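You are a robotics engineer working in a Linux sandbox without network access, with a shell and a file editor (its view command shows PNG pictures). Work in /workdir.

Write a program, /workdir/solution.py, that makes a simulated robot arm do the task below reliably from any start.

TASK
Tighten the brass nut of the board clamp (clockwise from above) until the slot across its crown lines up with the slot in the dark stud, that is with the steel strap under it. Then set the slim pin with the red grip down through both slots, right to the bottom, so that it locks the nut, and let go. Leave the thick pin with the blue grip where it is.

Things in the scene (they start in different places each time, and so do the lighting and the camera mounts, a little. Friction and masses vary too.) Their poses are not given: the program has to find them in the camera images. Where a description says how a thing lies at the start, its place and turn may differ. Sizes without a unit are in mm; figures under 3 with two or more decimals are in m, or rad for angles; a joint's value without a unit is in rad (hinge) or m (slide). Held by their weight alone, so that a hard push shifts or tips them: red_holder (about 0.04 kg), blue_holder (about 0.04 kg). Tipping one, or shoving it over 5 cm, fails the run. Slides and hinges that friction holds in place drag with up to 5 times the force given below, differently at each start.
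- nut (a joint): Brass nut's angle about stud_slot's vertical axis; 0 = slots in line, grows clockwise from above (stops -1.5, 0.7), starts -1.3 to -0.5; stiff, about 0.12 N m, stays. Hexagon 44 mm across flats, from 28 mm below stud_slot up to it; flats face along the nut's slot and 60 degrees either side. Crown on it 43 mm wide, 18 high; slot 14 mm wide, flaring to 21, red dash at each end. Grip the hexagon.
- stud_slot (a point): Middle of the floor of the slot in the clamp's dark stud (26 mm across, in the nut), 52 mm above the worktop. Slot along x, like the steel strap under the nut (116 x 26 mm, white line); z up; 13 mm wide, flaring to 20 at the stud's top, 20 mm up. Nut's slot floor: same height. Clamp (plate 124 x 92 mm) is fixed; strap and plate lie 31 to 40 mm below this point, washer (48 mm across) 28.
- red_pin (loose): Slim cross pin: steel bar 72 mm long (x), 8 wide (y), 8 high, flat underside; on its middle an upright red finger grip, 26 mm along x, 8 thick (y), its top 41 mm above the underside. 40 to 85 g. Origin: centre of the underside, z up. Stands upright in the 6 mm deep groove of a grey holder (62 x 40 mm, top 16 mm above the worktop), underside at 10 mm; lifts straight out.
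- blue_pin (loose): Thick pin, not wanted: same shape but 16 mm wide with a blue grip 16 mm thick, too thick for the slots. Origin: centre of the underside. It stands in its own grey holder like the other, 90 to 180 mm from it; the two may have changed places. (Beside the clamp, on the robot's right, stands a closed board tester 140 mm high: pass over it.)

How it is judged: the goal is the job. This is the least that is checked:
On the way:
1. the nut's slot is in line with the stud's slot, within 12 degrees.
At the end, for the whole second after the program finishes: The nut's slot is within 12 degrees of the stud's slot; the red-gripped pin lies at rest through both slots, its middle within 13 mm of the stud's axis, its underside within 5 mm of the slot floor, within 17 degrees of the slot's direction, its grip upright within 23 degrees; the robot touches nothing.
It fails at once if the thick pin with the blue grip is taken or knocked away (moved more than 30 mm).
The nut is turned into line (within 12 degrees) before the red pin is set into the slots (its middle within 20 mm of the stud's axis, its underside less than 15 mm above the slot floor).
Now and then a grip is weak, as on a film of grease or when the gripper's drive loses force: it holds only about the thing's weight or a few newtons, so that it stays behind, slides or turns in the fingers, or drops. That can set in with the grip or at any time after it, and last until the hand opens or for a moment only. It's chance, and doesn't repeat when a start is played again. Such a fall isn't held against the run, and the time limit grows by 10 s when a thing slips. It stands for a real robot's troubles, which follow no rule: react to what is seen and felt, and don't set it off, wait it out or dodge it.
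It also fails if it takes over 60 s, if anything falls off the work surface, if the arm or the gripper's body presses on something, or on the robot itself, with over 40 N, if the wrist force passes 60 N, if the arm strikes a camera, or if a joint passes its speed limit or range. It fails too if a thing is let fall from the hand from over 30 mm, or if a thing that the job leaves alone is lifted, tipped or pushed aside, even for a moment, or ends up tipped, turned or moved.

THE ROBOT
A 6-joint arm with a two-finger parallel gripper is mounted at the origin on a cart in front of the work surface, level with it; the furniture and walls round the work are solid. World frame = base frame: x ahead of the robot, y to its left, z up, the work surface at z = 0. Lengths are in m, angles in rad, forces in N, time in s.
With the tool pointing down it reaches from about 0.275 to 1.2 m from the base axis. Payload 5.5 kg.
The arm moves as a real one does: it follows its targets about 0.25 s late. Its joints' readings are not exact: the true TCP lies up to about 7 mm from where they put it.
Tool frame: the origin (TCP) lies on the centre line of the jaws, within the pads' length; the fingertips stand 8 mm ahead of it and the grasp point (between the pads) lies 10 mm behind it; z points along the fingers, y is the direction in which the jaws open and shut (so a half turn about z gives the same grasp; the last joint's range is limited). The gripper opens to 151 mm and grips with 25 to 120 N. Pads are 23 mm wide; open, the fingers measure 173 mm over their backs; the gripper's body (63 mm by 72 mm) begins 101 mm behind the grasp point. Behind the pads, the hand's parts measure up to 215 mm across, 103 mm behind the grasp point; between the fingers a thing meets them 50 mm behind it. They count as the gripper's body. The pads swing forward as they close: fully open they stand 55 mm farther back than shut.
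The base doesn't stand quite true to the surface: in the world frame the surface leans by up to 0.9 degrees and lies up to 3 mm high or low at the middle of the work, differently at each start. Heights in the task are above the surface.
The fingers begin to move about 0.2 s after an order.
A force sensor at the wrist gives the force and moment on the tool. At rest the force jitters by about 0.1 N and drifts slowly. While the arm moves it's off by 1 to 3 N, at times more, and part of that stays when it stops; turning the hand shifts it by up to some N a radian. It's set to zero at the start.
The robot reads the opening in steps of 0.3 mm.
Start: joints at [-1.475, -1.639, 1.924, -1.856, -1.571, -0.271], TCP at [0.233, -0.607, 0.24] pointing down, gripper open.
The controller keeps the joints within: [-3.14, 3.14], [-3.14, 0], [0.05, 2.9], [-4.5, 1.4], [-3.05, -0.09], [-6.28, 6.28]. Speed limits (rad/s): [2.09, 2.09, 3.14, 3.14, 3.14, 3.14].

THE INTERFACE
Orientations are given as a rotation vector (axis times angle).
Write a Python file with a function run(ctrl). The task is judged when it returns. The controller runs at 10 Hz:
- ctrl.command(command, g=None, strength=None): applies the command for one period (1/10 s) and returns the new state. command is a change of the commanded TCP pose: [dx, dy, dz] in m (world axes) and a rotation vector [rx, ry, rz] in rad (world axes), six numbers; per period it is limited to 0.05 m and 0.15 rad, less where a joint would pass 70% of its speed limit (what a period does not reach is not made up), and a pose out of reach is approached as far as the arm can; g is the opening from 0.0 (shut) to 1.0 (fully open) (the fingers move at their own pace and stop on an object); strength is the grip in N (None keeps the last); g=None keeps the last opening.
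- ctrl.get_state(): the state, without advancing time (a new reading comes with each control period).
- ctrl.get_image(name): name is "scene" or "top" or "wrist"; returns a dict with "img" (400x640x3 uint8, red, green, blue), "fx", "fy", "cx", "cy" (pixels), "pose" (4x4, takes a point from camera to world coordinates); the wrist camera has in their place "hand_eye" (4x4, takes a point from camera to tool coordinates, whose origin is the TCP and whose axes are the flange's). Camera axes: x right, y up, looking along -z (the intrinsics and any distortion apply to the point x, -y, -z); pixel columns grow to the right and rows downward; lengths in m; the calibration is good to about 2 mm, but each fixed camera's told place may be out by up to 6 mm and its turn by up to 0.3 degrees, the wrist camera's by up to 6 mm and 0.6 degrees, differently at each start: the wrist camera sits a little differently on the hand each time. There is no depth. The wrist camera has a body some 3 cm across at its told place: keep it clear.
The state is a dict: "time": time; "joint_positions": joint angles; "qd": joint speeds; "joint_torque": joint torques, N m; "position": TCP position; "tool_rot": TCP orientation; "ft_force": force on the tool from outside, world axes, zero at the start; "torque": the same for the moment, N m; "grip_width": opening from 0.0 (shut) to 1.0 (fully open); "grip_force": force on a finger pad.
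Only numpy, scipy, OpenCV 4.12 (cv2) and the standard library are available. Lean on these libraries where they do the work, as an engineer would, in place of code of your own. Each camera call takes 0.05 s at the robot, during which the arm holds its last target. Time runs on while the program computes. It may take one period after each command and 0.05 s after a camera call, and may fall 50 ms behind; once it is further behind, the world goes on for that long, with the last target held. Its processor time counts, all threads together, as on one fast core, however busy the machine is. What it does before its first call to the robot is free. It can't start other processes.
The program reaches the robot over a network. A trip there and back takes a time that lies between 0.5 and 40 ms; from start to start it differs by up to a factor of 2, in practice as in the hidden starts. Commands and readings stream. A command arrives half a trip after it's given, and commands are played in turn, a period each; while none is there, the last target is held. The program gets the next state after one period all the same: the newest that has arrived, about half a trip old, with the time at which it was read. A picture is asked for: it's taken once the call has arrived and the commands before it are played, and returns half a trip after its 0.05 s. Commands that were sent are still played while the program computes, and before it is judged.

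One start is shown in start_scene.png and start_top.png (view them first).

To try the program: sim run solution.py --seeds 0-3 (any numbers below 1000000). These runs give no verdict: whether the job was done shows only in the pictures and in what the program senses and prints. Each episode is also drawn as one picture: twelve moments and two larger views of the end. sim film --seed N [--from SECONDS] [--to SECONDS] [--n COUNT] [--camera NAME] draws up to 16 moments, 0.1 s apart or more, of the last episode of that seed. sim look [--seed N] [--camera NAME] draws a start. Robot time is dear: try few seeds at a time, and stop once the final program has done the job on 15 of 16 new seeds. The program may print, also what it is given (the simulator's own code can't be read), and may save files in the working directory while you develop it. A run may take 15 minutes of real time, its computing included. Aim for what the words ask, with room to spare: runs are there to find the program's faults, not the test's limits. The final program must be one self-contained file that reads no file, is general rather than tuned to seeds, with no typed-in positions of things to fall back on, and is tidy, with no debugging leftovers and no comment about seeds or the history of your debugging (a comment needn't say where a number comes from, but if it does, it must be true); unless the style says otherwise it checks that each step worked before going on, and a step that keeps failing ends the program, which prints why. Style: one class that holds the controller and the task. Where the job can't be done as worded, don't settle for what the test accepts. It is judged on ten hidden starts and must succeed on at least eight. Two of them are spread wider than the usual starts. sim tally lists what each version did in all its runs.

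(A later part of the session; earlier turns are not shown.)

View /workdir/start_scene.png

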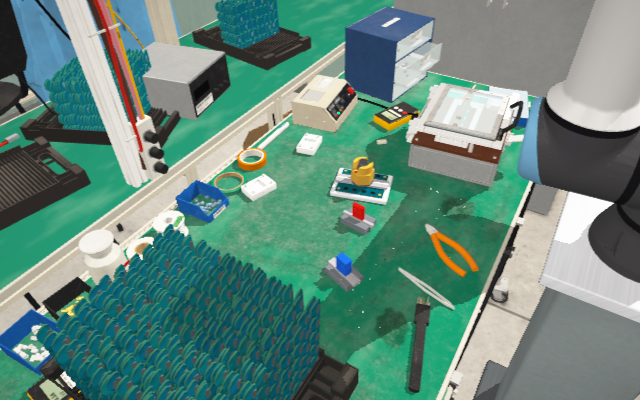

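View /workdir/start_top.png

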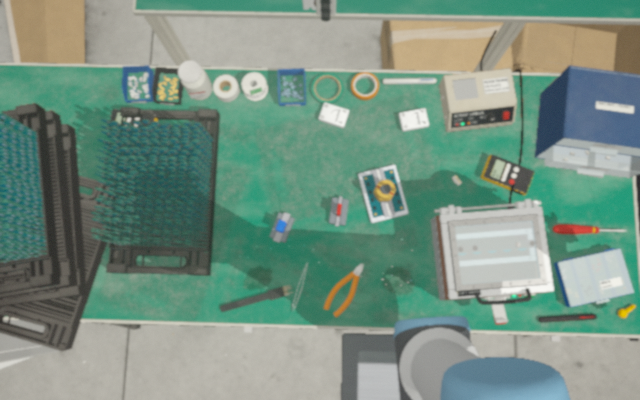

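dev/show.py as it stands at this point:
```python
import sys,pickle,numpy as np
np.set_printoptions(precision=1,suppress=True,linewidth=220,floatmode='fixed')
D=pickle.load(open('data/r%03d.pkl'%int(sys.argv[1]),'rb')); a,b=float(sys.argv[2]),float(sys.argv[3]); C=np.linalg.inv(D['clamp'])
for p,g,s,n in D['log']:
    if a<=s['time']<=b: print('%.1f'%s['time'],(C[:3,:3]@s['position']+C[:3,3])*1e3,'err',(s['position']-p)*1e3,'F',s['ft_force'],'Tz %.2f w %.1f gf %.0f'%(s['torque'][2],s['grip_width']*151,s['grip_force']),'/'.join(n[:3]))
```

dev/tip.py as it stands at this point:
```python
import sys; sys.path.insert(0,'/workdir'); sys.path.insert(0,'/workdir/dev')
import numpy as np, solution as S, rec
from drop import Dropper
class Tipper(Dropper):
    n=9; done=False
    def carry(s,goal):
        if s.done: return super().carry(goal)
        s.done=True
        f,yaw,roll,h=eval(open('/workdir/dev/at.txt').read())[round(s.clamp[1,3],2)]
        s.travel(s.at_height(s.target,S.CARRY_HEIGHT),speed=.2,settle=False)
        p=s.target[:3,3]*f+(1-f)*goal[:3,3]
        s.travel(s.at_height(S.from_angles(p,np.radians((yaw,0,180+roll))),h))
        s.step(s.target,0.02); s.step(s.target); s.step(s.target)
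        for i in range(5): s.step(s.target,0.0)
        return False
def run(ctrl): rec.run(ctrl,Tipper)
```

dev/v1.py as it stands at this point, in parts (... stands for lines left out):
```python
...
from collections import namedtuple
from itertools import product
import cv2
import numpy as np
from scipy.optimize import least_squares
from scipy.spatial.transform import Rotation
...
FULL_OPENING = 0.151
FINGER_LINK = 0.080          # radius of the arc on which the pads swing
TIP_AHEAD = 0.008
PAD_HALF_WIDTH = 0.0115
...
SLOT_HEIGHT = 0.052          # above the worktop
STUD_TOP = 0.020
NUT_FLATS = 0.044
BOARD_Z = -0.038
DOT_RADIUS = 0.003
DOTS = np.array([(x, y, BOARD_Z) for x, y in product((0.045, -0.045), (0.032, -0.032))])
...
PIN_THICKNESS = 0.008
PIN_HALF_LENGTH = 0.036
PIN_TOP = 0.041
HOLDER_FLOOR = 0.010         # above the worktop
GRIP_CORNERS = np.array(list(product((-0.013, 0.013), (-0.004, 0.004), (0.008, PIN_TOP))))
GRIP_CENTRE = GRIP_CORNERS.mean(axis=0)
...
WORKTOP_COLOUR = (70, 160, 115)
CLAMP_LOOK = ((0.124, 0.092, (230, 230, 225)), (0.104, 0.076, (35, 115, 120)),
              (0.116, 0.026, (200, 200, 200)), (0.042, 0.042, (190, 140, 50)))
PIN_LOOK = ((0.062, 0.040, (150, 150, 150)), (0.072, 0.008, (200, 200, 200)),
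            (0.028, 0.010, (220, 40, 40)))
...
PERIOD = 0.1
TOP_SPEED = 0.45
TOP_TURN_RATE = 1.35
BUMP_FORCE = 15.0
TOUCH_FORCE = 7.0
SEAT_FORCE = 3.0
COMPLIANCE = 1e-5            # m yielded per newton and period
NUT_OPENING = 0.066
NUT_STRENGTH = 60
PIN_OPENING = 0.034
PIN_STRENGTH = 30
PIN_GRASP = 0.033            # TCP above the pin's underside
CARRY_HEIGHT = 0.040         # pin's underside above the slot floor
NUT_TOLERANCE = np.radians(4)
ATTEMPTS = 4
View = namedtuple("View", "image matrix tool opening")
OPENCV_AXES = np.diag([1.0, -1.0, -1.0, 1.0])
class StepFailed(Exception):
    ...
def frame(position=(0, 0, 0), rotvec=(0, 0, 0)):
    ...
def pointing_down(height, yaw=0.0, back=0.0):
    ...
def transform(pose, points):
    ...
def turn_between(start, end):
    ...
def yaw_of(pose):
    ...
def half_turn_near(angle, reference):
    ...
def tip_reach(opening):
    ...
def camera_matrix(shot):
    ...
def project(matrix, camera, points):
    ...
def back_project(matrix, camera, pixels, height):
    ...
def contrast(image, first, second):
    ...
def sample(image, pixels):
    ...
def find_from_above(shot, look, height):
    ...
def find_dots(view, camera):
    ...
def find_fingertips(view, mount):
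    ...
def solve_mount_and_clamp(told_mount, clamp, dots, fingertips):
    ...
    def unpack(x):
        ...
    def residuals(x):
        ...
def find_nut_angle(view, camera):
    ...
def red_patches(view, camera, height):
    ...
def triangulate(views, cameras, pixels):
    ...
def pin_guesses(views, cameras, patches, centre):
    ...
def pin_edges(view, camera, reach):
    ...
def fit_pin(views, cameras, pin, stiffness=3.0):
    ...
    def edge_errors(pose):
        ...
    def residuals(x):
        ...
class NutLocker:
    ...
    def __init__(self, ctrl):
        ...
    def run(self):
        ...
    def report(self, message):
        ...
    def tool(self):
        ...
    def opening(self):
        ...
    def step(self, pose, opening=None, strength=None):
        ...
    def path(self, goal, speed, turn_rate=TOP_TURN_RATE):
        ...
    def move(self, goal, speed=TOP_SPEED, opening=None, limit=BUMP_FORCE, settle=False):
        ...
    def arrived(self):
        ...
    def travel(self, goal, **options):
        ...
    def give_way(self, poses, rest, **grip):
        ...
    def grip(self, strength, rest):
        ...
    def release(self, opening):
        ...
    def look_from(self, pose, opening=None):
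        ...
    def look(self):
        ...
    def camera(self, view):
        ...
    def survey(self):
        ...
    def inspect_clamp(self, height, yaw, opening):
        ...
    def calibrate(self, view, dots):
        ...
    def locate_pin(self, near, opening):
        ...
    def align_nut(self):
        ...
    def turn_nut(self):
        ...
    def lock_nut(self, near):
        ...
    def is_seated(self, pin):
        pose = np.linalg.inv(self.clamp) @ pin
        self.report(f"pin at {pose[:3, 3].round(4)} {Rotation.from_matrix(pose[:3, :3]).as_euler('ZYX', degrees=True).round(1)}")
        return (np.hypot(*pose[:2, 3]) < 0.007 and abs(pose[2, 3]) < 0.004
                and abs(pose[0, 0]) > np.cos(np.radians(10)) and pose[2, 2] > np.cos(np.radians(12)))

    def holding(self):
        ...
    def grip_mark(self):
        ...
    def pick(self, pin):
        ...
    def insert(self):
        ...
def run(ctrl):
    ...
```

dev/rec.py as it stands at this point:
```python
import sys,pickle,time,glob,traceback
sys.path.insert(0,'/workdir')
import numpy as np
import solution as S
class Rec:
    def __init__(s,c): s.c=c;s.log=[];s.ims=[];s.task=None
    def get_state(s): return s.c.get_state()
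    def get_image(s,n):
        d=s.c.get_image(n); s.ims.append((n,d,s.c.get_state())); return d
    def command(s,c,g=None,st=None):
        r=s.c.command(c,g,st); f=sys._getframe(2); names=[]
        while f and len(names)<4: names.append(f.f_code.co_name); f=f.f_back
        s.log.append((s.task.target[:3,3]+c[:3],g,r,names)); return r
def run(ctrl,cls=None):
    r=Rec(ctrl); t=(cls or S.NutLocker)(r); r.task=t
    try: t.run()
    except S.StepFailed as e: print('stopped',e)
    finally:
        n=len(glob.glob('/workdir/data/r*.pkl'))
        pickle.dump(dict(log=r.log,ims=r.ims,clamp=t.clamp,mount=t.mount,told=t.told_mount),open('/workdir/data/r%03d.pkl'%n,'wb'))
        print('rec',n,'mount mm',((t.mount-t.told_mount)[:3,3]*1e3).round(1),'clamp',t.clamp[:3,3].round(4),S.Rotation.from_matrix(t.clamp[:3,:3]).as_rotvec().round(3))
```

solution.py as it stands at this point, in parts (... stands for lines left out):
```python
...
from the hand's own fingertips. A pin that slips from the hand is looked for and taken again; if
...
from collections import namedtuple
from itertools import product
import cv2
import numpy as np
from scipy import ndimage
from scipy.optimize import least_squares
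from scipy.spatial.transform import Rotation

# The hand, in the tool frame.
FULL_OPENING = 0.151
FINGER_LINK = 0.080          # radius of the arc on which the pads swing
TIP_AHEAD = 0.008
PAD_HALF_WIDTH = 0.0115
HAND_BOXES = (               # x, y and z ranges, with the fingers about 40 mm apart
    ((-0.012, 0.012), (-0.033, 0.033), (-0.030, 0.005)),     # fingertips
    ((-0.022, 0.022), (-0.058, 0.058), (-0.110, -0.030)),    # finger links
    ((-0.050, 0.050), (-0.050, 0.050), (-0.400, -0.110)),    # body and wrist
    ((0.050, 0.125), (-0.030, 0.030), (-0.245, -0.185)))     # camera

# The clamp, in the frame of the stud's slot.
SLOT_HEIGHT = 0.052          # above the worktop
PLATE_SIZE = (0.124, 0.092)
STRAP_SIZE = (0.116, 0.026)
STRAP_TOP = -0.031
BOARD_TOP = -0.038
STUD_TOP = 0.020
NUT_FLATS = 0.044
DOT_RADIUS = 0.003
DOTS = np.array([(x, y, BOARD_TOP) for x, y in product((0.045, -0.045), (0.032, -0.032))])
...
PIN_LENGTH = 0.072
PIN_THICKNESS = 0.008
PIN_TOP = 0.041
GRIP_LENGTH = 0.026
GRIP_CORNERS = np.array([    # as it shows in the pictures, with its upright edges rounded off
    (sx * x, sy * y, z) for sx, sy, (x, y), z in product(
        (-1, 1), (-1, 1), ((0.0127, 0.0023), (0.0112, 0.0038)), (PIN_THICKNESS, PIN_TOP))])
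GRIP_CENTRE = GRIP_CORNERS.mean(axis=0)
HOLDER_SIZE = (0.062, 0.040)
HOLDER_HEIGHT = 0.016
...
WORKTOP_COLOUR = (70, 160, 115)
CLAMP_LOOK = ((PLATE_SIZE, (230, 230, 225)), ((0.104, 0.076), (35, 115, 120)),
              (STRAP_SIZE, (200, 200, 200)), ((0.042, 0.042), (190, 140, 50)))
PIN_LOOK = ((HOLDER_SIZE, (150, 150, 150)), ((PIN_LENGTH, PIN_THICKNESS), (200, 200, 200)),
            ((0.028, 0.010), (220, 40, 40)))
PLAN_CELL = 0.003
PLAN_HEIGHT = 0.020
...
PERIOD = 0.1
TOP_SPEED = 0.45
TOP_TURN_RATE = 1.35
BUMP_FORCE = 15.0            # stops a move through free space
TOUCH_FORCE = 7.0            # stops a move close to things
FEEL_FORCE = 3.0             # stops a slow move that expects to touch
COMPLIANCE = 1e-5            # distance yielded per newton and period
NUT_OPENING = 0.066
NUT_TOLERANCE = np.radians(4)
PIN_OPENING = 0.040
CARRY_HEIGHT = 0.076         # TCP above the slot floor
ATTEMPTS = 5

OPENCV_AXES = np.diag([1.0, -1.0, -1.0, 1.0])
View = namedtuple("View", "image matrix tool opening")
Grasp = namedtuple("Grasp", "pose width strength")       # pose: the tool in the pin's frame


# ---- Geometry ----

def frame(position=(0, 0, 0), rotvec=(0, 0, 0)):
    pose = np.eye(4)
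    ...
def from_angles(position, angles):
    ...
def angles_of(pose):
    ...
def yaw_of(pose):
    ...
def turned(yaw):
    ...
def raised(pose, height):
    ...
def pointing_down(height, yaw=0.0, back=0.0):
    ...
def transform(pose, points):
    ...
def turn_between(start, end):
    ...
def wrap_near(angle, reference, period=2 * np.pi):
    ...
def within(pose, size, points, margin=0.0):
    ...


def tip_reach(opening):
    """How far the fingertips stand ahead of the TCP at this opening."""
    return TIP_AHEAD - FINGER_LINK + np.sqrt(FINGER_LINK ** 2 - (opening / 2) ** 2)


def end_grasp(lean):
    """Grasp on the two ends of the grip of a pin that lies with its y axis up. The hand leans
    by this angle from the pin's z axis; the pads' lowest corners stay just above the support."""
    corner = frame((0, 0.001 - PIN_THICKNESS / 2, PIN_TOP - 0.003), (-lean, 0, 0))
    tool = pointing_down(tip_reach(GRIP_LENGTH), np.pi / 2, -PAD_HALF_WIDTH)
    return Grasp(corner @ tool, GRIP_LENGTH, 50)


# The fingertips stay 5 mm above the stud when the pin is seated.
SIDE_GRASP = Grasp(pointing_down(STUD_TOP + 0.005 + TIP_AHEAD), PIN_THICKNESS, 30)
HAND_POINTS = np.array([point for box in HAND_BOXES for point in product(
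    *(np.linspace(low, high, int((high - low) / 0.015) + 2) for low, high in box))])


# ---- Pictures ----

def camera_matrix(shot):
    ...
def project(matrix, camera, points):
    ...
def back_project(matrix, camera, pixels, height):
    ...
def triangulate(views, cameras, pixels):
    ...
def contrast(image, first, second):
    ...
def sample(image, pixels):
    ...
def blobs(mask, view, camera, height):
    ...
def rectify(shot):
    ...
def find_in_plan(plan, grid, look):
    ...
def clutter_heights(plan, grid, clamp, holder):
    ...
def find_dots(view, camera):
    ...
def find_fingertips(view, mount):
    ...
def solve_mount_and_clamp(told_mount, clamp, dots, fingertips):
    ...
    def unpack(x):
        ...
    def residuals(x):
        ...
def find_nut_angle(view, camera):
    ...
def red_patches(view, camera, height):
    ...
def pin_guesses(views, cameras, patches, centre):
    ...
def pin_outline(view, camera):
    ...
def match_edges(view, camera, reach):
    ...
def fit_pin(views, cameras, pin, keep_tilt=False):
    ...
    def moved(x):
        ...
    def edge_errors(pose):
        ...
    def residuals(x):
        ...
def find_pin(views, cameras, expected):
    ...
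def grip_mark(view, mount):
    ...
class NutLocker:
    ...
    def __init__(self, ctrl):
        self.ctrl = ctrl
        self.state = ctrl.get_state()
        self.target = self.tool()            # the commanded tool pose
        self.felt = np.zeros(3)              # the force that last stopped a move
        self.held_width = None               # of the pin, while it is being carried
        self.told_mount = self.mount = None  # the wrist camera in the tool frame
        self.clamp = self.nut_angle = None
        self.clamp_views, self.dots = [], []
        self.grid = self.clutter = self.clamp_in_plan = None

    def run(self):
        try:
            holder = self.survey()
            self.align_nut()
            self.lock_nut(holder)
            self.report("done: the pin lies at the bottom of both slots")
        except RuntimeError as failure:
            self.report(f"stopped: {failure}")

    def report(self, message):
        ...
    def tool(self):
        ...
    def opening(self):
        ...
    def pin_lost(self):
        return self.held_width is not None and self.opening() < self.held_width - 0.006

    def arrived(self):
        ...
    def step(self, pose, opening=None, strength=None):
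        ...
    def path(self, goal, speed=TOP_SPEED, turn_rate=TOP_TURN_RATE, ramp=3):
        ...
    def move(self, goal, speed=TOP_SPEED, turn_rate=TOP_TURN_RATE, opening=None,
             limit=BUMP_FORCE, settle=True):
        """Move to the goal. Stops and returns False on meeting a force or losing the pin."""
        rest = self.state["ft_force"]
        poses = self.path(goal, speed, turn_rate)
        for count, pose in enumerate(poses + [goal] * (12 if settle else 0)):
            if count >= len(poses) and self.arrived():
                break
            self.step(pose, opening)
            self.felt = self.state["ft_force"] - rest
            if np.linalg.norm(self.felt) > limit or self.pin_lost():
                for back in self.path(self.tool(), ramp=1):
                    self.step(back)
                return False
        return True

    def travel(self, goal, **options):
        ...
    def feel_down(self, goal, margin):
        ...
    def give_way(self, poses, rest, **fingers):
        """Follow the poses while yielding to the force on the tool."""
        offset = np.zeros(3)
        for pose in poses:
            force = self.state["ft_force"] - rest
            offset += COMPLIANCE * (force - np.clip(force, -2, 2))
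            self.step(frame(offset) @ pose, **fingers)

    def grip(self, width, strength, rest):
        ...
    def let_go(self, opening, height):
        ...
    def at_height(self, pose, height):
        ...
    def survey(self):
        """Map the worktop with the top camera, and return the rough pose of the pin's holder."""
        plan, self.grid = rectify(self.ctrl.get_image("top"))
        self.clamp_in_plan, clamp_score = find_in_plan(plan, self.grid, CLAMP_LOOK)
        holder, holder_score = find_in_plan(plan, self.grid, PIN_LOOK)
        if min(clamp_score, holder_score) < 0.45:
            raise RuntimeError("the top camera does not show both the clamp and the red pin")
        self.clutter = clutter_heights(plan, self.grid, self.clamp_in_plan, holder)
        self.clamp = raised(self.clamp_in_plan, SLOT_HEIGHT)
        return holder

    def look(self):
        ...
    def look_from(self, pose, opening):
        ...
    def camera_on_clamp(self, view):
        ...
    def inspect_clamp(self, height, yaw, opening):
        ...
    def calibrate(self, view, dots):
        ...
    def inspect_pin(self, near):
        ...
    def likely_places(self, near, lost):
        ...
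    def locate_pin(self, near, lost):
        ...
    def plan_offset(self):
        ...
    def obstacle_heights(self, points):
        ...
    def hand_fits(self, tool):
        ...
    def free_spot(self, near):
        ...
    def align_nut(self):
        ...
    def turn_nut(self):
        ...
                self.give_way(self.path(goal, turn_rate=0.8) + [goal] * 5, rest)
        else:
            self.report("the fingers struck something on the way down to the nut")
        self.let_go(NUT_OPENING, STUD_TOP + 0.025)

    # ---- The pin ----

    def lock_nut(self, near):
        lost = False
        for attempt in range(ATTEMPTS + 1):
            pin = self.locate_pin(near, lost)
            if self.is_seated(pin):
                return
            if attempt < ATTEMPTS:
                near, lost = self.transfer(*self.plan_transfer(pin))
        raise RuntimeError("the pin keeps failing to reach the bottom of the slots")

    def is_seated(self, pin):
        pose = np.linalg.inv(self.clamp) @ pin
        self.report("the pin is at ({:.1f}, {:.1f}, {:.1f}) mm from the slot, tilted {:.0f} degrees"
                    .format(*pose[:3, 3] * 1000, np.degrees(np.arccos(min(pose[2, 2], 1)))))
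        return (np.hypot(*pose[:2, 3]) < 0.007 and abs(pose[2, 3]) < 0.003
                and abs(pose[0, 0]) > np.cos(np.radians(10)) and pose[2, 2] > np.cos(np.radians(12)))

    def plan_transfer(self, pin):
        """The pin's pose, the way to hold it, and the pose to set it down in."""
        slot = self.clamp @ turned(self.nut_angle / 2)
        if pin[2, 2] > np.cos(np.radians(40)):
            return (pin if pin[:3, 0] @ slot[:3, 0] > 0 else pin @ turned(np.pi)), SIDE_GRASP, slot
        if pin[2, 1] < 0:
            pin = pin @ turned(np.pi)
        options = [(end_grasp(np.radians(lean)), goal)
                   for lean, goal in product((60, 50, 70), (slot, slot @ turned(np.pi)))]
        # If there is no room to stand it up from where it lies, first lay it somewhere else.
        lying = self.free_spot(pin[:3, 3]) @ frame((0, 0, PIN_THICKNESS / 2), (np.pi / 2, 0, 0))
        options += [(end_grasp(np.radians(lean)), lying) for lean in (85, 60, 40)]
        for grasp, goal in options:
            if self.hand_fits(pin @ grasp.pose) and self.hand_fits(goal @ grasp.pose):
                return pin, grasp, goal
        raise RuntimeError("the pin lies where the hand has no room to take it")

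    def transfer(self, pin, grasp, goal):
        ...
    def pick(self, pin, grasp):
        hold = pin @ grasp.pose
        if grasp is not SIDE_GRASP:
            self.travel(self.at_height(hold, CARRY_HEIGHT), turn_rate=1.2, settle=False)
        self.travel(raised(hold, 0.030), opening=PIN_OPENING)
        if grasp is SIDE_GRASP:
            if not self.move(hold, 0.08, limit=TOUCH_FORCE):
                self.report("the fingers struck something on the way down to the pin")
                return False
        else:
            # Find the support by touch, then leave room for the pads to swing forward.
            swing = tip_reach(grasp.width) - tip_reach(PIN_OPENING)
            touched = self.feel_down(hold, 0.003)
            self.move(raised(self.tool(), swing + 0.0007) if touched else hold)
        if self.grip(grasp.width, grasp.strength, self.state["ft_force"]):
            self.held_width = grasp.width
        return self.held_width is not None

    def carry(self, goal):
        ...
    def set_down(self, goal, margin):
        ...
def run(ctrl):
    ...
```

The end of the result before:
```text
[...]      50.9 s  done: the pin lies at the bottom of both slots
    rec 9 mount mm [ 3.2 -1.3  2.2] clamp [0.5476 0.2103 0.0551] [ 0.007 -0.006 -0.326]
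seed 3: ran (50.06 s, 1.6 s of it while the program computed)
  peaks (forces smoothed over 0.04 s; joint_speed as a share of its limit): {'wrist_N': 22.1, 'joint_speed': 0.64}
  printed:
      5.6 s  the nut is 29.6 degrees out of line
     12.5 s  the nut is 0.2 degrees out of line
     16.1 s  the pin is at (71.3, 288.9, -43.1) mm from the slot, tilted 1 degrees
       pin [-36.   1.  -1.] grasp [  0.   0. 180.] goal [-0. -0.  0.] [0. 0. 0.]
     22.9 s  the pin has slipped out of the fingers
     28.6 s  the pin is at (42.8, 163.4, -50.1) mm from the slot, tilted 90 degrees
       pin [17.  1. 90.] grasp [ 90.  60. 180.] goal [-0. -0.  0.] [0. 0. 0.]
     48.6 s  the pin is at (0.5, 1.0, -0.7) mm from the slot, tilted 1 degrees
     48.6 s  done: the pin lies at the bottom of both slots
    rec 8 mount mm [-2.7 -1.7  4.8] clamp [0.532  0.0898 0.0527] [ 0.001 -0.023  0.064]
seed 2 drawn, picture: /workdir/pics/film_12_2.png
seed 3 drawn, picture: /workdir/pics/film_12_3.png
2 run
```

```bash
cd /workdir; sim film --seed 2 --from 29 --to 51 --n 16; python3 dev/show.py 9 32 36.5;  python3 dev/show.py 9 44.5 47.5; python3 dev/show.py 8 32 35
```

```text
picture: /workdir/pics/part_0_2.png
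32.0 [-24.9 135.1  -9.7] err [-0.0 -0.0  0.7] F [-0.5  0.2 -0.1] Tz 0.00 w 39.9 gf 0 step/move/travel
32.1 [-24.9 135.1 -10.1] err [-0.0 -0.0  0.3] F [-0.3 -0.1 -0.2] Tz -0.00 w 39.9 gf 0 step/move/travel
32.2 [-24.9 135.1 -10.3] err [-0.0 -0.0  2.4] F [-0.2 -0.1  0.2] Tz -0.01 w 39.9 gf 0 step/move/feel_down
32.3 [-24.8 135.1 -11.1] err [0.0 0.0 6.1] F [0.1 0.3 0.5] Tz -0.01 w 39.9 gf 0 step/move/feel_down
32.4 [-24.8 135.2 -13.1] err [ 0.1  0.0 10.8] F [-0.8 -0.3  0.1] Tz 0.00 w 39.9 gf 0 step/move/feel_down
32.5 [-24.8 135.1 -17.0] err [ 0.1  0.1 13.7] F [-0.4 -0.1  0.6] Tz 0.00 w 39.9 gf 0 step/move/feel_down
32.6 [-24.9 135.1 -22.1] err [ 0.1  0.0 13.0] F [-0.5 -0.7  0.0] Tz -0.00 w 39.9 gf 0 step/move/feel_down
32.7 [-24.9 135.0 -27.5] err [ 0.0  0.0 10.0] F [-0.5 -0.3 -0.1] Tz -0.00 w 39.9 gf 0 step/move/feel_down
32.8 [-25.0 134.9 -31.8] err [-0.0 -0.0  5.6] F [-0.6  0.2  0.0] Tz -0.00 w 39.9 gf 0 step/move/feel_down
32.9 [-25.0 134.8 -34.6] err [-0.1 -0.1  2.9] F [-0.5 -0.4 -0.2] Tz -0.00 w 39.9 gf 0 step/move/feel_down
33.0 [-25.0 134.8 -36.0] err [-0.1 -0.1  1.4] F [-0.3 -0.2  0.3] Tz -0.00 w 39.9 gf 0 step/move/feel_down
33.1 [-25.0 134.9 -36.8] err [-0.0 -0.0  0.6] F [-0.2 -0.3  0.1] Tz -0.01 w 39.9 gf 0 step/move/feel_down
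33.2 [-25.0 134.9 -37.1] err [-0.0 -0.0  0.3] F [-0.4 -0.5  0.1] Tz -0.00 w 39.9 gf 0 step/move/feel_down
33.3 [-25.0 134.9 -37.3] err [-0.0 -0.0  0.4] F [-0.3 -0.2  0.3] Tz 0.00 w 39.9 gf 0 step/move/feel_down
33.4 [-25.0 134.9 -37.4] err [-0.0 -0.0  0.7] F [-0.2 -0.3  0.3] Tz 0.00 w 39.9 gf 0 step/move/feel_down
33.5 [-25.0 134.9 -37.7] err [-0.0 -0.0  1.2] F [-0.5 -0.2  0.4] Tz -0.00 w 39.9 gf 0 step/move/feel_down
33.6 [-25.0 134.9 -38.1] err [-0.0 -0.0  1.4] F [-0.5 -0.1  0.5] Tz -0.00 w 39.9 gf 0 step/move/feel_down
33.7 [-25.0 134.9 -38.6] err [-0.0  0.0  1.6] F [-0.2 -0.5  0.2] Tz 0.01 w 39.9 gf 0 step/move/feel_down
33.8 [-25.0 134.8 -39.3] err [ 0.0 -0.0  1.7] F [-0.5 -0.3  0.4] Tz -0.01 w 39.9 gf 0 step/move/feel_down
33.9 [-25.0 134.9 -39.9] err [-0.0 -0.0  1.7] F [-0.2 -0.6  0.0] Tz -0.00 w 39.9 gf 0 step/move/feel_down
34.0 [-25.0 134.9 -40.6] err [ 0.0 -0.0  1.8] F [-0.1 -0.3  2.1] Tz -0.03 w 39.9 gf 1 step/move/feel_down
34.1 [-24.9 134.9 -41.0] err [ 0.1 -0.0  2.1] F [-2.3 -0.6 11.3] Tz -0.38 w 39.9 gf 6 step/move/feel_down
34.2 [-24.9 134.9 -41.2] err [ 0.0 -0.0 -0.2] F [-4.6 -0.8 19.0] Tz -0.75 w 39.9 gf 10 step/move/feel_down
34.3 [-24.9 134.9 -41.0] err [ 0.0  0.0 -0.7] F [-3.8 -0.9 13.8] Tz -0.61 w 39.9 gf 7 step/move/pick
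34.4 [-24.9 134.9 -40.8] err [-0.0  0.0 -1.2] F [-1.8 -0.6  5.7] Tz -0.30 w 39.9 gf 3 step/move/pick
34.5 [-25.0 134.8 -40.5] err [-0.1 -0.0 -1.5] F [-0.8 -0.3  1.0] Tz -0.13 w 39.9 gf 1 step/move/pick
34.6 [-24.9 134.9 -40.0] err [0.0 0.0 0.5] F [-0.1 -0.0 -0.1] Tz -0.00 w 39.9 gf 0 step/move/pick
34.7 [-24.9 134.9 -39.9] err [0.1 0.0 0.6] F [-0.2 -0.2 -0.3] Tz 0.00 w 39.9 gf 0 step/give_way/grip
34.8 [-24.9 134.8 -40.1] err [ 0.0 -0.0  0.3] F [-0.2 -0.3 -0.1] Tz 0.01 w 39.9 gf 0 step/give_way/grip
34.9 [-24.7 135.0 -39.9] err [0.3 0.1 0.6] F [-4.8  2.6 14.2] Tz -0.52 w 27.1 gf 7 step/give_way/grip
35.0 [-24.4 135.2 -39.5] err [0.6 0.1 0.8] F [-0.9  0.1 14.3] Tz -0.14 w 24.0 gf 31 step/give_way/grip
35.1 [-24.4 135.2 -39.5] err [0.6 0.1 0.7] F [-0.8  0.1 13.9] Tz -0.13 w 24.0 gf 31 step/give_way/grip
35.2 [-24.3 135.3 -39.2] err [0.8 0.2 0.9] F [-0.9  0.8 16.7] Tz -0.25 w 21.8 gf 56 step/give_way/grip
35.3 [-24.3 135.3 -39.2] err [0.8 0.2 0.7] F [-0.3  0.9 15.2] Tz -0.18 w 21.8 gf 56 step/give_way/grip
35.4 [-24.3 135.3 -39.2] err [0.7 0.2 0.6] F [-0.1  0.9 13.3] Tz -0.10 w 21.8 gf 55 step/give_way/grip
35.6 [-24.4 135.3 -39.0] err [ 0.7  0.2 -4.0] F [1.1 1.0 8.4] Tz 0.03 w 21.8 gf 54 step/move/travel
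35.7 [-24.8 135.0 -38.0] err [  0.2   0.1 -12.5] F [-0.3 -0.4 -1.9] Tz -0.01 w 21.8 gf 51 step/move/travel
35.8 [-25.1 134.8 -34.0] err [ -0.2  -0.1 -22.9] F [ 0.5 -0.3 -0.9] Tz -0.02 w 21.8 gf 51 step/move/travel
35.9 [-25.0 134.9 -25.9] err [ -0.1  -0.1 -29.2] F [ 0.4  0.2 -1.7] Tz -0.01 w 21.8 gf 51 step/move/travel
36.0 [-24.9 135.0 -14.9] err [ -0.0  -0.0 -32.5] F [ 0.4 -0.2 -0.1] Tz -0.01 w 21.8 gf 51 step/move/travel
36.1 [-24.7 135.2  -2.1] err [  0.1   0.1 -34.1] F [-0.5  0.9 -2.1] Tz 0.01 w 21.8 gf 51 step/move/travel
36.2 [-24.6 135.4  11.4] err [  0.2   0.1 -34.9] F [ 0.5  0.3 -1.0] Tz -0.00 w 21.8 gf 51 step/move/travel
36.3 [-24.5 135.6  25.4] err [  0.2   0.1 -35.3] F [-0.6  0.3 -1.2] Tz -0.01 w 21.8 gf 51 step/move/travel
36.4 [-24.4 135.7  39.5] err [  0.3   0.2 -30.7] F [-0.1 -0.7 -1.7] Tz 0.00 w 21.8 gf 51 step/move/travel
36.5 [-24.2 135.9  52.3] err [  0.4   0.2 -22.7] F [-0.7 -0.5 -0.9] Tz -0.01 w 21.8 gf 51 step/move/travel
44.6 [-0.6 10.0 42.1] err [-0.0 -0.0  1.7] F [-0.6 -0.3 -1.0] Tz -0.00 w 21.8 gf 51 step/move/feel_down
44.7 [-0.6 10.0 41.4] err [-0.0 -0.0  1.7] F [-0.3  0.3 -0.8] Tz -0.00 w 21.8 gf 51 step/move/feel_down
44.8 [-0.6 10.0 40.7] err [-0.0 -0.0  1.7] F [-0.1  0.2 -0.5] Tz -0.00 w 21.8 gf 51 step/move/feel_down
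44.9 [-0.6 10.0 40.0] err [-0.0 -0.0  1.6] F [-0.5  0.2 -0.7] Tz 0.00 w 21.8 gf 51 step/move/feel_down
45.0 [-0.6 10.0 39.3] err [-0.0 -0.0  1.7] F [-0.5 -0.2 -0.8] Tz -0.01 w 21.8 gf 51 step/move/feel_down
45.1 [-0.6 10.0 38.7] err [-0.0  0.0  1.7] F [-0.2  0.0 -0.7] Tz 0.00 w 21.8 gf 51 step/move/feel_down
45.2 [-0.6 10.0 38.0] err [-0.0 -0.0  1.7] F [-0.3  0.4 -0.6] Tz -0.01 w 21.8 gf 51 step/move/feel_down
45.3 [-0.6 10.0 37.3] err [-0.0 -0.0  1.7] F [-0.7 -0.1 -0.5] Tz -0.00 w 21.8 gf 51 step/move/feel_down
45.4 [-0.6 10.0 36.6] err [-0.0 -0.0  1.7] F [-0.3  0.5 -0.7] Tz -0.00 w 21.8 gf 51 step/move/feel_down
45.5 [-0.6 10.0 35.9] err [-0.0 -0.0  1.7] F [-0.2  0.4 -0.7] Tz -0.01 w 21.8 gf 51 step/move/feel_down
45.6 [-0.6 10.0 35.2] err [-0.0  0.0  1.7] F [-0.0 -0.2 -0.8] Tz -0.00 w 21.8 gf 51 step/move/feel_down
45.7 [-0.6 10.0 34.5] err [-0.0 -0.0  1.7] F [-0.1 -0.2 -0.7] Tz -0.00 w 21.8 gf 51 step/move/feel_down
45.8 [-0.6 10.0 33.9] err [-0.0 -0.0  1.7] F [-0.1  0.0 -1.0] Tz -0.00 w 21.8 gf 51 step/move/feel_down
45.9 [-0.6 10.0 33.2] err [-0.0 -0.0  1.7] F [-0.1  0.1 -0.9] Tz -0.00 w 21.8 gf 51 step/move/feel_down
46.0 [-0.5  9.9 32.6] err [ 0.0 -0.1  1.8] F [-0.1  0.1  4.7] Tz -0.00 w 21.8 gf 51 step/move/feel_down
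46.1 [-0.4  9.9 32.4] err [ 0.1 -0.1 -0.2] F [-1.0  0.5 11.7] Tz -0.37 w 21.8 gf 52 step/move/feel_down
46.2 [-0.4 10.0 32.4] err [ 0.1 -0.0 -0.2] F [-1.1 -0.0  9.0] Tz -0.38 w 21.8 gf 51 step/let_go/transfer
46.3 [-0.5  9.9 32.6] err [ 0.0 -0.0 -0.0] F [-0.9  0.0  5.7] Tz -0.32 w 21.8 gf 51 step/let_go/transfer
46.4 [-0.5 10.0 32.5] err [ 0.0  0.0 -0.1] F [ 0.1 -0.1 -0.3] Tz -0.00 w 34.6 gf 0 step/let_go/transfer
46.5 [-0.5 10.0 32.5] err [ 0.0  0.0 -0.1] F [ 0.1 -0.3 -0.1] Tz -0.01 w 39.9 gf 0 step/let_go/transfer
46.6 [-0.6  9.9 32.7] err [-0.0 -0.0 -4.7] F [-0.1 -0.2 -0.9] Tz -0.01 w 39.9 gf 0 step/move/travel
46.7 [-0.6  9.9 34.2] err [ -0.1  -0.0 -12.9] F [-0.1  0.3 -1.4] Tz -0.00 w 39.9 gf 0 step/move/travel
46.8 [-0.6  9.9 38.5] err [ -0.1  -0.1 -22.9] F [-1.1  0.1 -1.0] Tz -0.01 w 39.9 gf 0 step/move/travel
46.9 [-0.5 10.0 46.6] err [ -0.1  -0.0 -24.5] F [-1.0 -0.6 -0.4] Tz -0.01 w 39.9 gf 0 step/move/travel
47.0 [-0.3 10.2 56.2] err [  0.1   0.0 -19.7] F [ 0.3 -0.8 -0.0] Tz -0.01 w 39.9 gf 0 step/move/travel
47.1 [-0.3 10.3 64.6] err [  0.8   0.1 -11.4] F [0.5 0.9 0.4] Tz -0.03 w 39.9 gf 0 step/move/travel
47.2 [-0.6 10.2 70.0] err [ 1.9  0.2 -6.3] F [-1.2  1.1 -1.6] Tz -0.06 w 39.9 gf 0 step/move/travel
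47.3 [-1.6  9.6 72.9] err [ 2.9  0.0 -3.7] F [-0.8  0.7 -1.2] Tz -0.08 w 39.9 gf 0 step/move/travel
47.4 [-3.2  8.4 74.4] err [ 3.2 -0.5 -2.6] F [-0.5 -0.1 -2.1] Tz -0.04 w 39.9 gf 0 step/move/travel
47.5 [-5.2  7.0 75.1] err [ 3.0 -1.1 -2.2] F [-0.2  0.2  0.6] Tz -0.01 w 39.9 gf 0 step/move/travel
32.1 [ 52.8 133.2 -10.8] err [-0.0 -0.0  0.7] F [ 0.2  0.0 -0.6] Tz -0.02 w 39.9 gf 0 step/move/travel
32.2 [ 52.8 133.2 -11.2] err [-0.0 -0.0  0.3] F [-0.0 -0.1 -0.5] Tz -0.03 w 39.9 gf 0 step/move/travel
32.3 [ 52.8 133.2 -11.5] err [-0.0 -0.0  2.4] F [ 0.1 -0.1 -0.4] Tz -0.02 w 39.9 gf 0 step/move/feel_down
32.4 [ 52.8 133.2 -12.2] err [ 0.0 -0.0  6.1] F [-0.5 -0.6 -0.2] Tz -0.02 w 39.9 gf 0 step/move/feel_down
32.5 [ 52.8 133.2 -14.3] err [ 0.1  0.0 10.8] F [-0.6 -0.5  0.1] Tz -0.01 w 39.9 gf 0 step/move/feel_down
32.6 [ 52.7 133.2 -18.1] err [ 0.1 -0.0 13.7] F [ 0.1 -1.0 -0.4] Tz -0.02 w 39.9 gf 0 step/move/feel_down
32.7 [ 52.6 133.2 -23.3] err [ 0.1 -0.0 13.0] F [ 0.2 -0.6  0.3] Tz -0.02 w 39.9 gf 0 step/move/feel_down
32.8 [ 52.4 133.2 -28.6] err [ 0.0 -0.0 10.0] F [-0.0 -0.0 -0.1] Tz -0.02 w 39.9 gf 0 step/move/feel_down
32.9 [ 52.2 133.3 -32.9] err [-0.0  0.0  5.6] F [-0.5 -0.5 -1.0] Tz -0.03 w 39.9 gf 0 step/move/feel_down
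33.0 [ 52.1 133.3 -35.7] err [-0.1  0.0  2.9] F [-0.1 -0.8 -0.5] Tz -0.02 w 39.9 gf 0 step/move/feel_down
33.1 [ 52.1 133.3 -37.2] err [-0.1  0.0  1.4] F [ 0.1  0.0 -0.1] Tz -0.03 w 39.9 gf 0 step/move/feel_down
33.2 [ 52.1 133.2 -37.9] err [-0.0 -0.0  0.7] F [-0.1  0.1 -0.1] Tz -0.02 w 39.9 gf 0 step/move/feel_down
33.3 [ 52.1 133.2 -38.2] err [-0.0  0.0  0.3] F [ 0.0  0.1 -0.3] Tz -0.02 w 39.9 gf 0 step/move/feel_down
33.4 [ 52.1 133.3 -38.4] err [-0.0  0.0  0.4] F [ 0.1 -0.0 -0.1] Tz -0.02 w 39.9 gf 0 step/move/feel_down
33.5 [ 52.1 133.2 -38.6] err [-0.0 -0.0  0.7] F [-0.1 -0.2 -0.1] Tz -0.02 w 39.9 gf 0 step/move/feel_down
33.6 [ 52.1 133.2 -38.8] err [-0.0 -0.0  1.1] F [ 0.2 -0.3 -0.0] Tz -0.02 w 39.9 gf 0 step/move/feel_down
33.7 [ 52.1 133.2 -39.2] err [-0.0 -0.0  1.4] F [ 0.1  0.0 -0.6] Tz -0.03 w 39.9 gf 0 step/move/feel_down
33.8 [ 52.1 133.2 -39.8] err [-0.0 -0.0  1.6] F [ 0.0 -0.2 -0.3] Tz -0.02 w 39.9 gf 0 step/move/feel_down
33.9 [ 52.1 133.3 -40.4] err [-0.0  0.0  1.7] F [-0.2  0.2 -0.5] Tz -0.03 w 39.9 gf 0 step/move/feel_down
34.0 [ 52.1 133.2 -41.0] err [-0.0  0.0  1.7] F [-0.0  0.0 -0.2] Tz -0.02 w 39.9 gf 0 step/move/feel_down
34.1 [ 52.2 133.3 -41.6] err [0.1 0.0 1.8] F [-1.5 -0.9  6.2] Tz 0.29 w 39.9 gf 3 step/move/feel_down
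34.2 [ 52.4 133.3 -41.9] err [ 0.2  0.1 -0.3] F [-5.0 -2.5 15.4] Tz 1.01 w 39.9 gf 8 step/move/feel_down
34.3 [ 52.4 133.3 -41.8] err [ 0.2  0.0 -0.8] F [-4.4 -2.1 12.4] Tz 0.94 w 39.9 gf 6 step/move/pick
34.4 [ 52.2 133.3 -41.6] err [-0.0 -0.0 -1.2] F [-2.4 -1.1  5.0] Tz 0.48 w 39.9 gf 3 step/move/pick
34.5 [ 52.2 133.3 -41.2] err [-0.2 -0.0 -1.4] F [-0.6 -0.0  0.3] Tz 0.09 w 39.9 gf 0 step/move/pick
34.6 [ 52.3 133.3 -40.7] err [0.1 0.0 0.5] F [ 0.2 -0.1 -0.5] Tz -0.02 w 39.9 gf 0 step/move/pick
34.7 [ 52.3 133.3 -40.6] err [0.1 0.0 0.5] F [ 0.1  0.0 -0.5] Tz -0.03 w 39.9 gf 0 step/give_way/grip
34.8 [ 52.2 133.3 -40.9] err [0.0 0.0 0.3] F [-0.1  0.0 -0.7] Tz -0.02 w 39.9 gf 0 step/give_way/grip
34.9 [ 53.0 133.4 -40.6] err [0.7 0.1 0.6] F [5.6 1.5 6.3] Tz -1.13 w 27.1 gf 3 step/give_way/grip
35.0 [ 53.4 133.3 -40.3] err [1.2 0.1 0.9] F [ 2.8  0.3 10.1] Tz -0.58 w 24.0 gf 27 step/give_way/grip
```

View /workdir/pics/part_0_2.png

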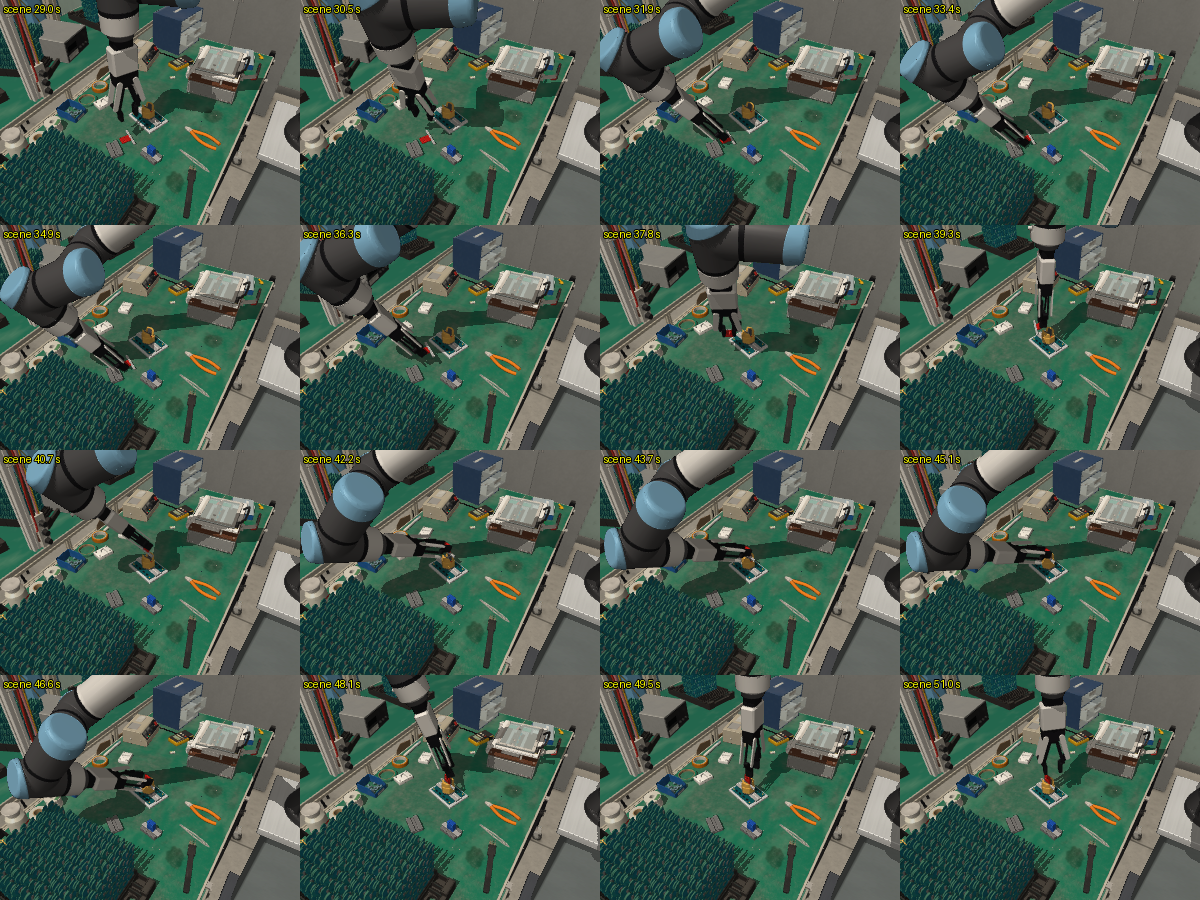

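```bash
cd /workdir; python3 - <<'E'
s=open('solution.py').read()
def rep(a,b):
    global s
    assert s.count(a)==1,a
    s=s.replace(a,b)
rep('''    ((-0.012, 0.012), (-0.033, 0.033), (-0.030, 0.005)),     # fingertips
    ((-0.022, 0.022), (-0.058, 0.058), (-0.110, -0.030)),    # finger links
''','''    ((-0.012, 0.012), (-0.033, 0.033), (-0.025, 0.005)),     # fingertips
    ((-0.015, 0.015), (-0.042, 0.042), (-0.050, -0.025)),    # knuckles
    ((-0.022, 0.022), (-0.058, 0.058), (-0.110, -0.050)),    # finger links
''')
rep('''Grasp = namedtuple("Grasp", "pose width strength")       # pose: the tool in the pin's frame''',
'''Grasp = namedtuple("Grasp", "pose width strength lying")     # pose: the tool in the pin's frame''')
rep("def end_grasp(lean):","def lying_grasp(lean):")
s=s.replace("end_grasp(","lying_grasp(")
rep("GRIP_LENGTH, 50)","GRIP_LENGTH, 50, True)")
rep('''# The fingertips stay 5 mm above the stud when the pin is seated.
SIDE_GRASP = Grasp(pointing_down(STUD_TOP + 0.005 + TIP_AHEAD), PIN_THICKNESS, 30)
''','''# Grasps on an upright pin. The fingertips stay 5 mm above the stud when the pin is seated.
SIDE_GRASP = Grasp(pointing_down(STUD_TOP + 0.005 + TIP_AHEAD), PIN_THICKNESS, 30, False)
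END_GRASP = Grasp(SIDE_GRASP.pose @ turned(np.pi / 2), GRIP_LENGTH, 30, False)
''')
rep("self.opening() < self.held_width - 0.006","self.opening() < self.held_width / 3")
rep('''            self.felt = self.state["ft_force"] - rest
            if np.linalg.norm(self.felt) > limit or self.pin_lost():
''','''            force = self.state["ft_force"]
            self.felt = force - rest
            pressing = np.linalg.norm(self.felt) > limit and force @ force > rest @ rest
            if pressing or self.pin_lost():
''')
rep("abs(pose[2, 3]) < 0.003","abs(pose[2, 3]) < 0.004")
a=s.index('        slot = self.clamp @ turned(self.nut_angle / 2)'); b=s.index('        for grasp, goal in options:')
s=s[:a]+'''        slot = self.clamp @ turned(self.nut_angle / 2)
        if pin[2, 2] > np.cos(np.radians(40)):
            if pin[:3, 0] @ slot[:3, 0] < 0:
                pin = pin @ turned(np.pi)
            if within(self.holder_in_plan, HOLDER_SIZE, pin[:3, 3] + self.plan_offset()):
                return pin, SIDE_GRASP, slot
            options = [(SIDE_GRASP, slot), (END_GRASP, slot)]
        else:
            if pin[2, 1] < 0:
                pin = pin @ turned(np.pi)
            options = [(lying_grasp(np.radians(lean)), goal)
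                       for lean, goal in product((60, 50, 70), (slot, slot @ turned(np.pi)))]
            # If there is no room to stand it up from where it lies, first lay it somewhere else.
            flat = self.free_spot(pin[:3, 3]) @ frame((0, 0, PIN_THICKNESS / 2), (np.pi / 2, 0, 0))
            options += [(lying_grasp(np.radians(lean)), flat) for lean in (85, 60, 40)]
'''+s[b:]
rep('''        if grasp is not SIDE_GRASP:
            self.travel(self.at_height(hold, CARRY_HEIGHT), turn_rate=1.2, settle=False)
        self.travel(raised(hold, 0.030), opening=PIN_OPENING)
        if grasp is SIDE_GRASP:
            if not self.move(hold, 0.08, limit=TOUCH_FORCE):
                self.report("the fingers struck something on the way down to the pin")
                return False
        else:
''','''        self.travel(self.at_height(hold, CARRY_HEIGHT), turn_rate=1.2, settle=False)
        self.travel(raised(hold, 0.030), speed=0.25, opening=PIN_OPENING)
        if grasp.lying:
''')
rep('''if touched else hold)
''','''if touched else hold)
        elif not self.move(hold, 0.08, limit=TOUCH_FORCE):
            self.report("the fingers struck something on the way down to the pin")
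            return False
''')
rep('''        self.grid = self.clutter = self.clamp_in_plan = None
''','''        self.grid = self.clutter = self.clamp_in_plan = self.holder_in_plan = None
''')
rep('''            holder = self.survey()
            self.align_nut()
            self.lock_nut(holder)''','''            self.survey()
            self.align_nut()
            self.lock_nut()''')
rep('''"""Map the worktop with the top camera, and return the rough pose of the pin's holder."""''','''"""Find the clamp and the red pin's holder roughly, and map the clutter round them."""''')
rep("        holder, holder_score = find","        self.holder_in_plan, holder_score = find")
rep("self.clamp_in_plan, holder)","self.clamp_in_plan, self.holder_in_plan)")
rep("        return holder\n","")
rep('''    def lock_nut(self, near):
        lost = False
''','''    def lock_nut(self):
        near, lost = frame(-self.plan_offset()) @ self.holder_in_plan, False
''')
open('solution.py','w').write(s)
r=open('dev/rec.py').read().replace("    except S.StepFailed as e: print('stopped',e)\n","")
open('dev/rec.py','w').write(r)
E
echo "{0.07:(.2,0,0,.076),0.16:(.13,0,-40,.076),0.15:(.93,20,25,.05)}" > dev/at.txt; sim run dev/tip.py --seeds 1,5,6
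```

```text
seed 1: ran (52.62 s, 1.46 s of it while the program computed)
  peaks (forces smoothed over 0.04 s; joint_speed as a share of its limit): {'wrist_N': 21.89, 'joint_speed': 0.61}
  printed:
      5.9 s  the nut is 60.9 degrees out of line
     13.5 s  the nut is 0.7 degrees out of line
     16.9 s  the pin is at (27.7, 186.3, -44.1) mm from the slot, tilted 0 degrees
       pin [-45.  -0.   0.] grasp [  0.   0. 180.] goal [ 0.  0. -0.] [0. 0. 0.]
     23.6 s  the pin has slipped out of the fingers
     28.8 s  the pin is at (-65.2, 91.3, -50.2) mm from the slot, tilted 90 degrees
       pin [137.   0.  90.] grasp [ 90.  60. 180.] goal [ 0.  0. -0.] [0. 0. 0.]
     40.8 s  the pin has shifted in the fingers
     51.2 s  the pin is at (-0.7, -0.7, -1.7) mm from the slot, tilted 0 degrees
     51.2 s  done: the pin lies at the bottom of both slots
    rec 11 mount mm [0.5 3.3 2.8] clamp [0.6354 0.0738 0.0555] [0.001 0.002 0.359]
seed 5: ran (53.02 s, 1.66 s of it while the program computed)
  peaks (forces smoothed over 0.04 s; joint_speed as a share of its limit): {'wrist_N': 25.72, 'joint_speed': 0.49}
  printed:
      6.3 s  the nut is 61.4 degrees out of line
     13.9 s  the nut is 0.6 degrees out of line
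     17.6 s  the pin is at (-245.1, 233.2, -39.6) mm from the slot, tilted 1 degrees
       pin [18.  1. -0.] grasp [  0.   0. 180.] goal [0. 0. 0.] [ 0.  0. -0.]
     24.8 s  the pin has slipped out of the fingers
     30.3 s  the pin is at (-79.8, 69.1, -49.2) mm from the slot, tilted 90 degrees
       pin [-166.   -1.   90.] grasp [ 90.  60. 180.] goal [0. 0. 0.] [ 0.  0. -0.]
     51.6 s  the pin is at (0.0, 1.4, -0.7) mm from the slot, tilted 1 degrees
     51.6 s  done: the pin lies at the bottom of both slots
    rec 10 mount mm [-5.  -1.7 -0.9] clamp [0.5706 0.1566 0.0545] [ 0.007 -0.008 -0.175]
seed 6: stopped at 70.00 s: out of time (70.0 s, 1.85 s of it while the program computed)
  peaks (forces smoothed over 0.04 s; joint_speed as a share of its limit): {'wrist_N': 22.33, 'joint_speed': 0.52}
  printed:
      6.3 s  the nut is 68.5 degrees out of line
     14.1 s  the nut is 0.7 degrees out of line
     17.8 s  the pin is at (-173.6, 269.8, -41.8) mm from the slot, tilted 0 degrees
       pin [-6.  0. -0.] grasp [  0.   0. 180.] goal [0. 0. 0.] [0. 0. 0.]
     24.7 s  the pin has slipped out of the fingers
     30.2 s  the pin is at (-185.6, 255.1, -32.6) mm from the slot, tilted 85 degrees
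       pin [-128.    1.   85.] grasp [ 90.  85. 180.] goal [-102.  167.  -48.] [ 6.  0. 90.]
     50.4 s  the pin is at (-103.6, 167.6, -49.9) mm from the slot, tilted 87 degrees
       pin [ 6.  1. 87.] grasp [ 90.  60. 180.] goal [0. 0. 0.] [0. 0. 0.]
     58.1 s  the pin has slipped out of the fingers
     64.8 s  the pin is at (-103.8, 167.7, -49.6) mm from the slot, tilted 90 degrees
       pin [ 6.  0. 90.] grasp [ 90.  60. 180.] goal [0. 0. 0.] [0. 0. 0.]
    rec 12 mount mm [-3.  -2.6  6.7] clamp [0.5236 0.151  0.058 ] [ 0.002 -0.001 -0.103]
seed 1 drawn, picture: /workdir/pics/film_15_1.png
seed 5 drawn, picture: /workdir/pics/film_15_5.png
seed 6 drawn, picture: /workdir/pics/film_15_6.png
3 run
```

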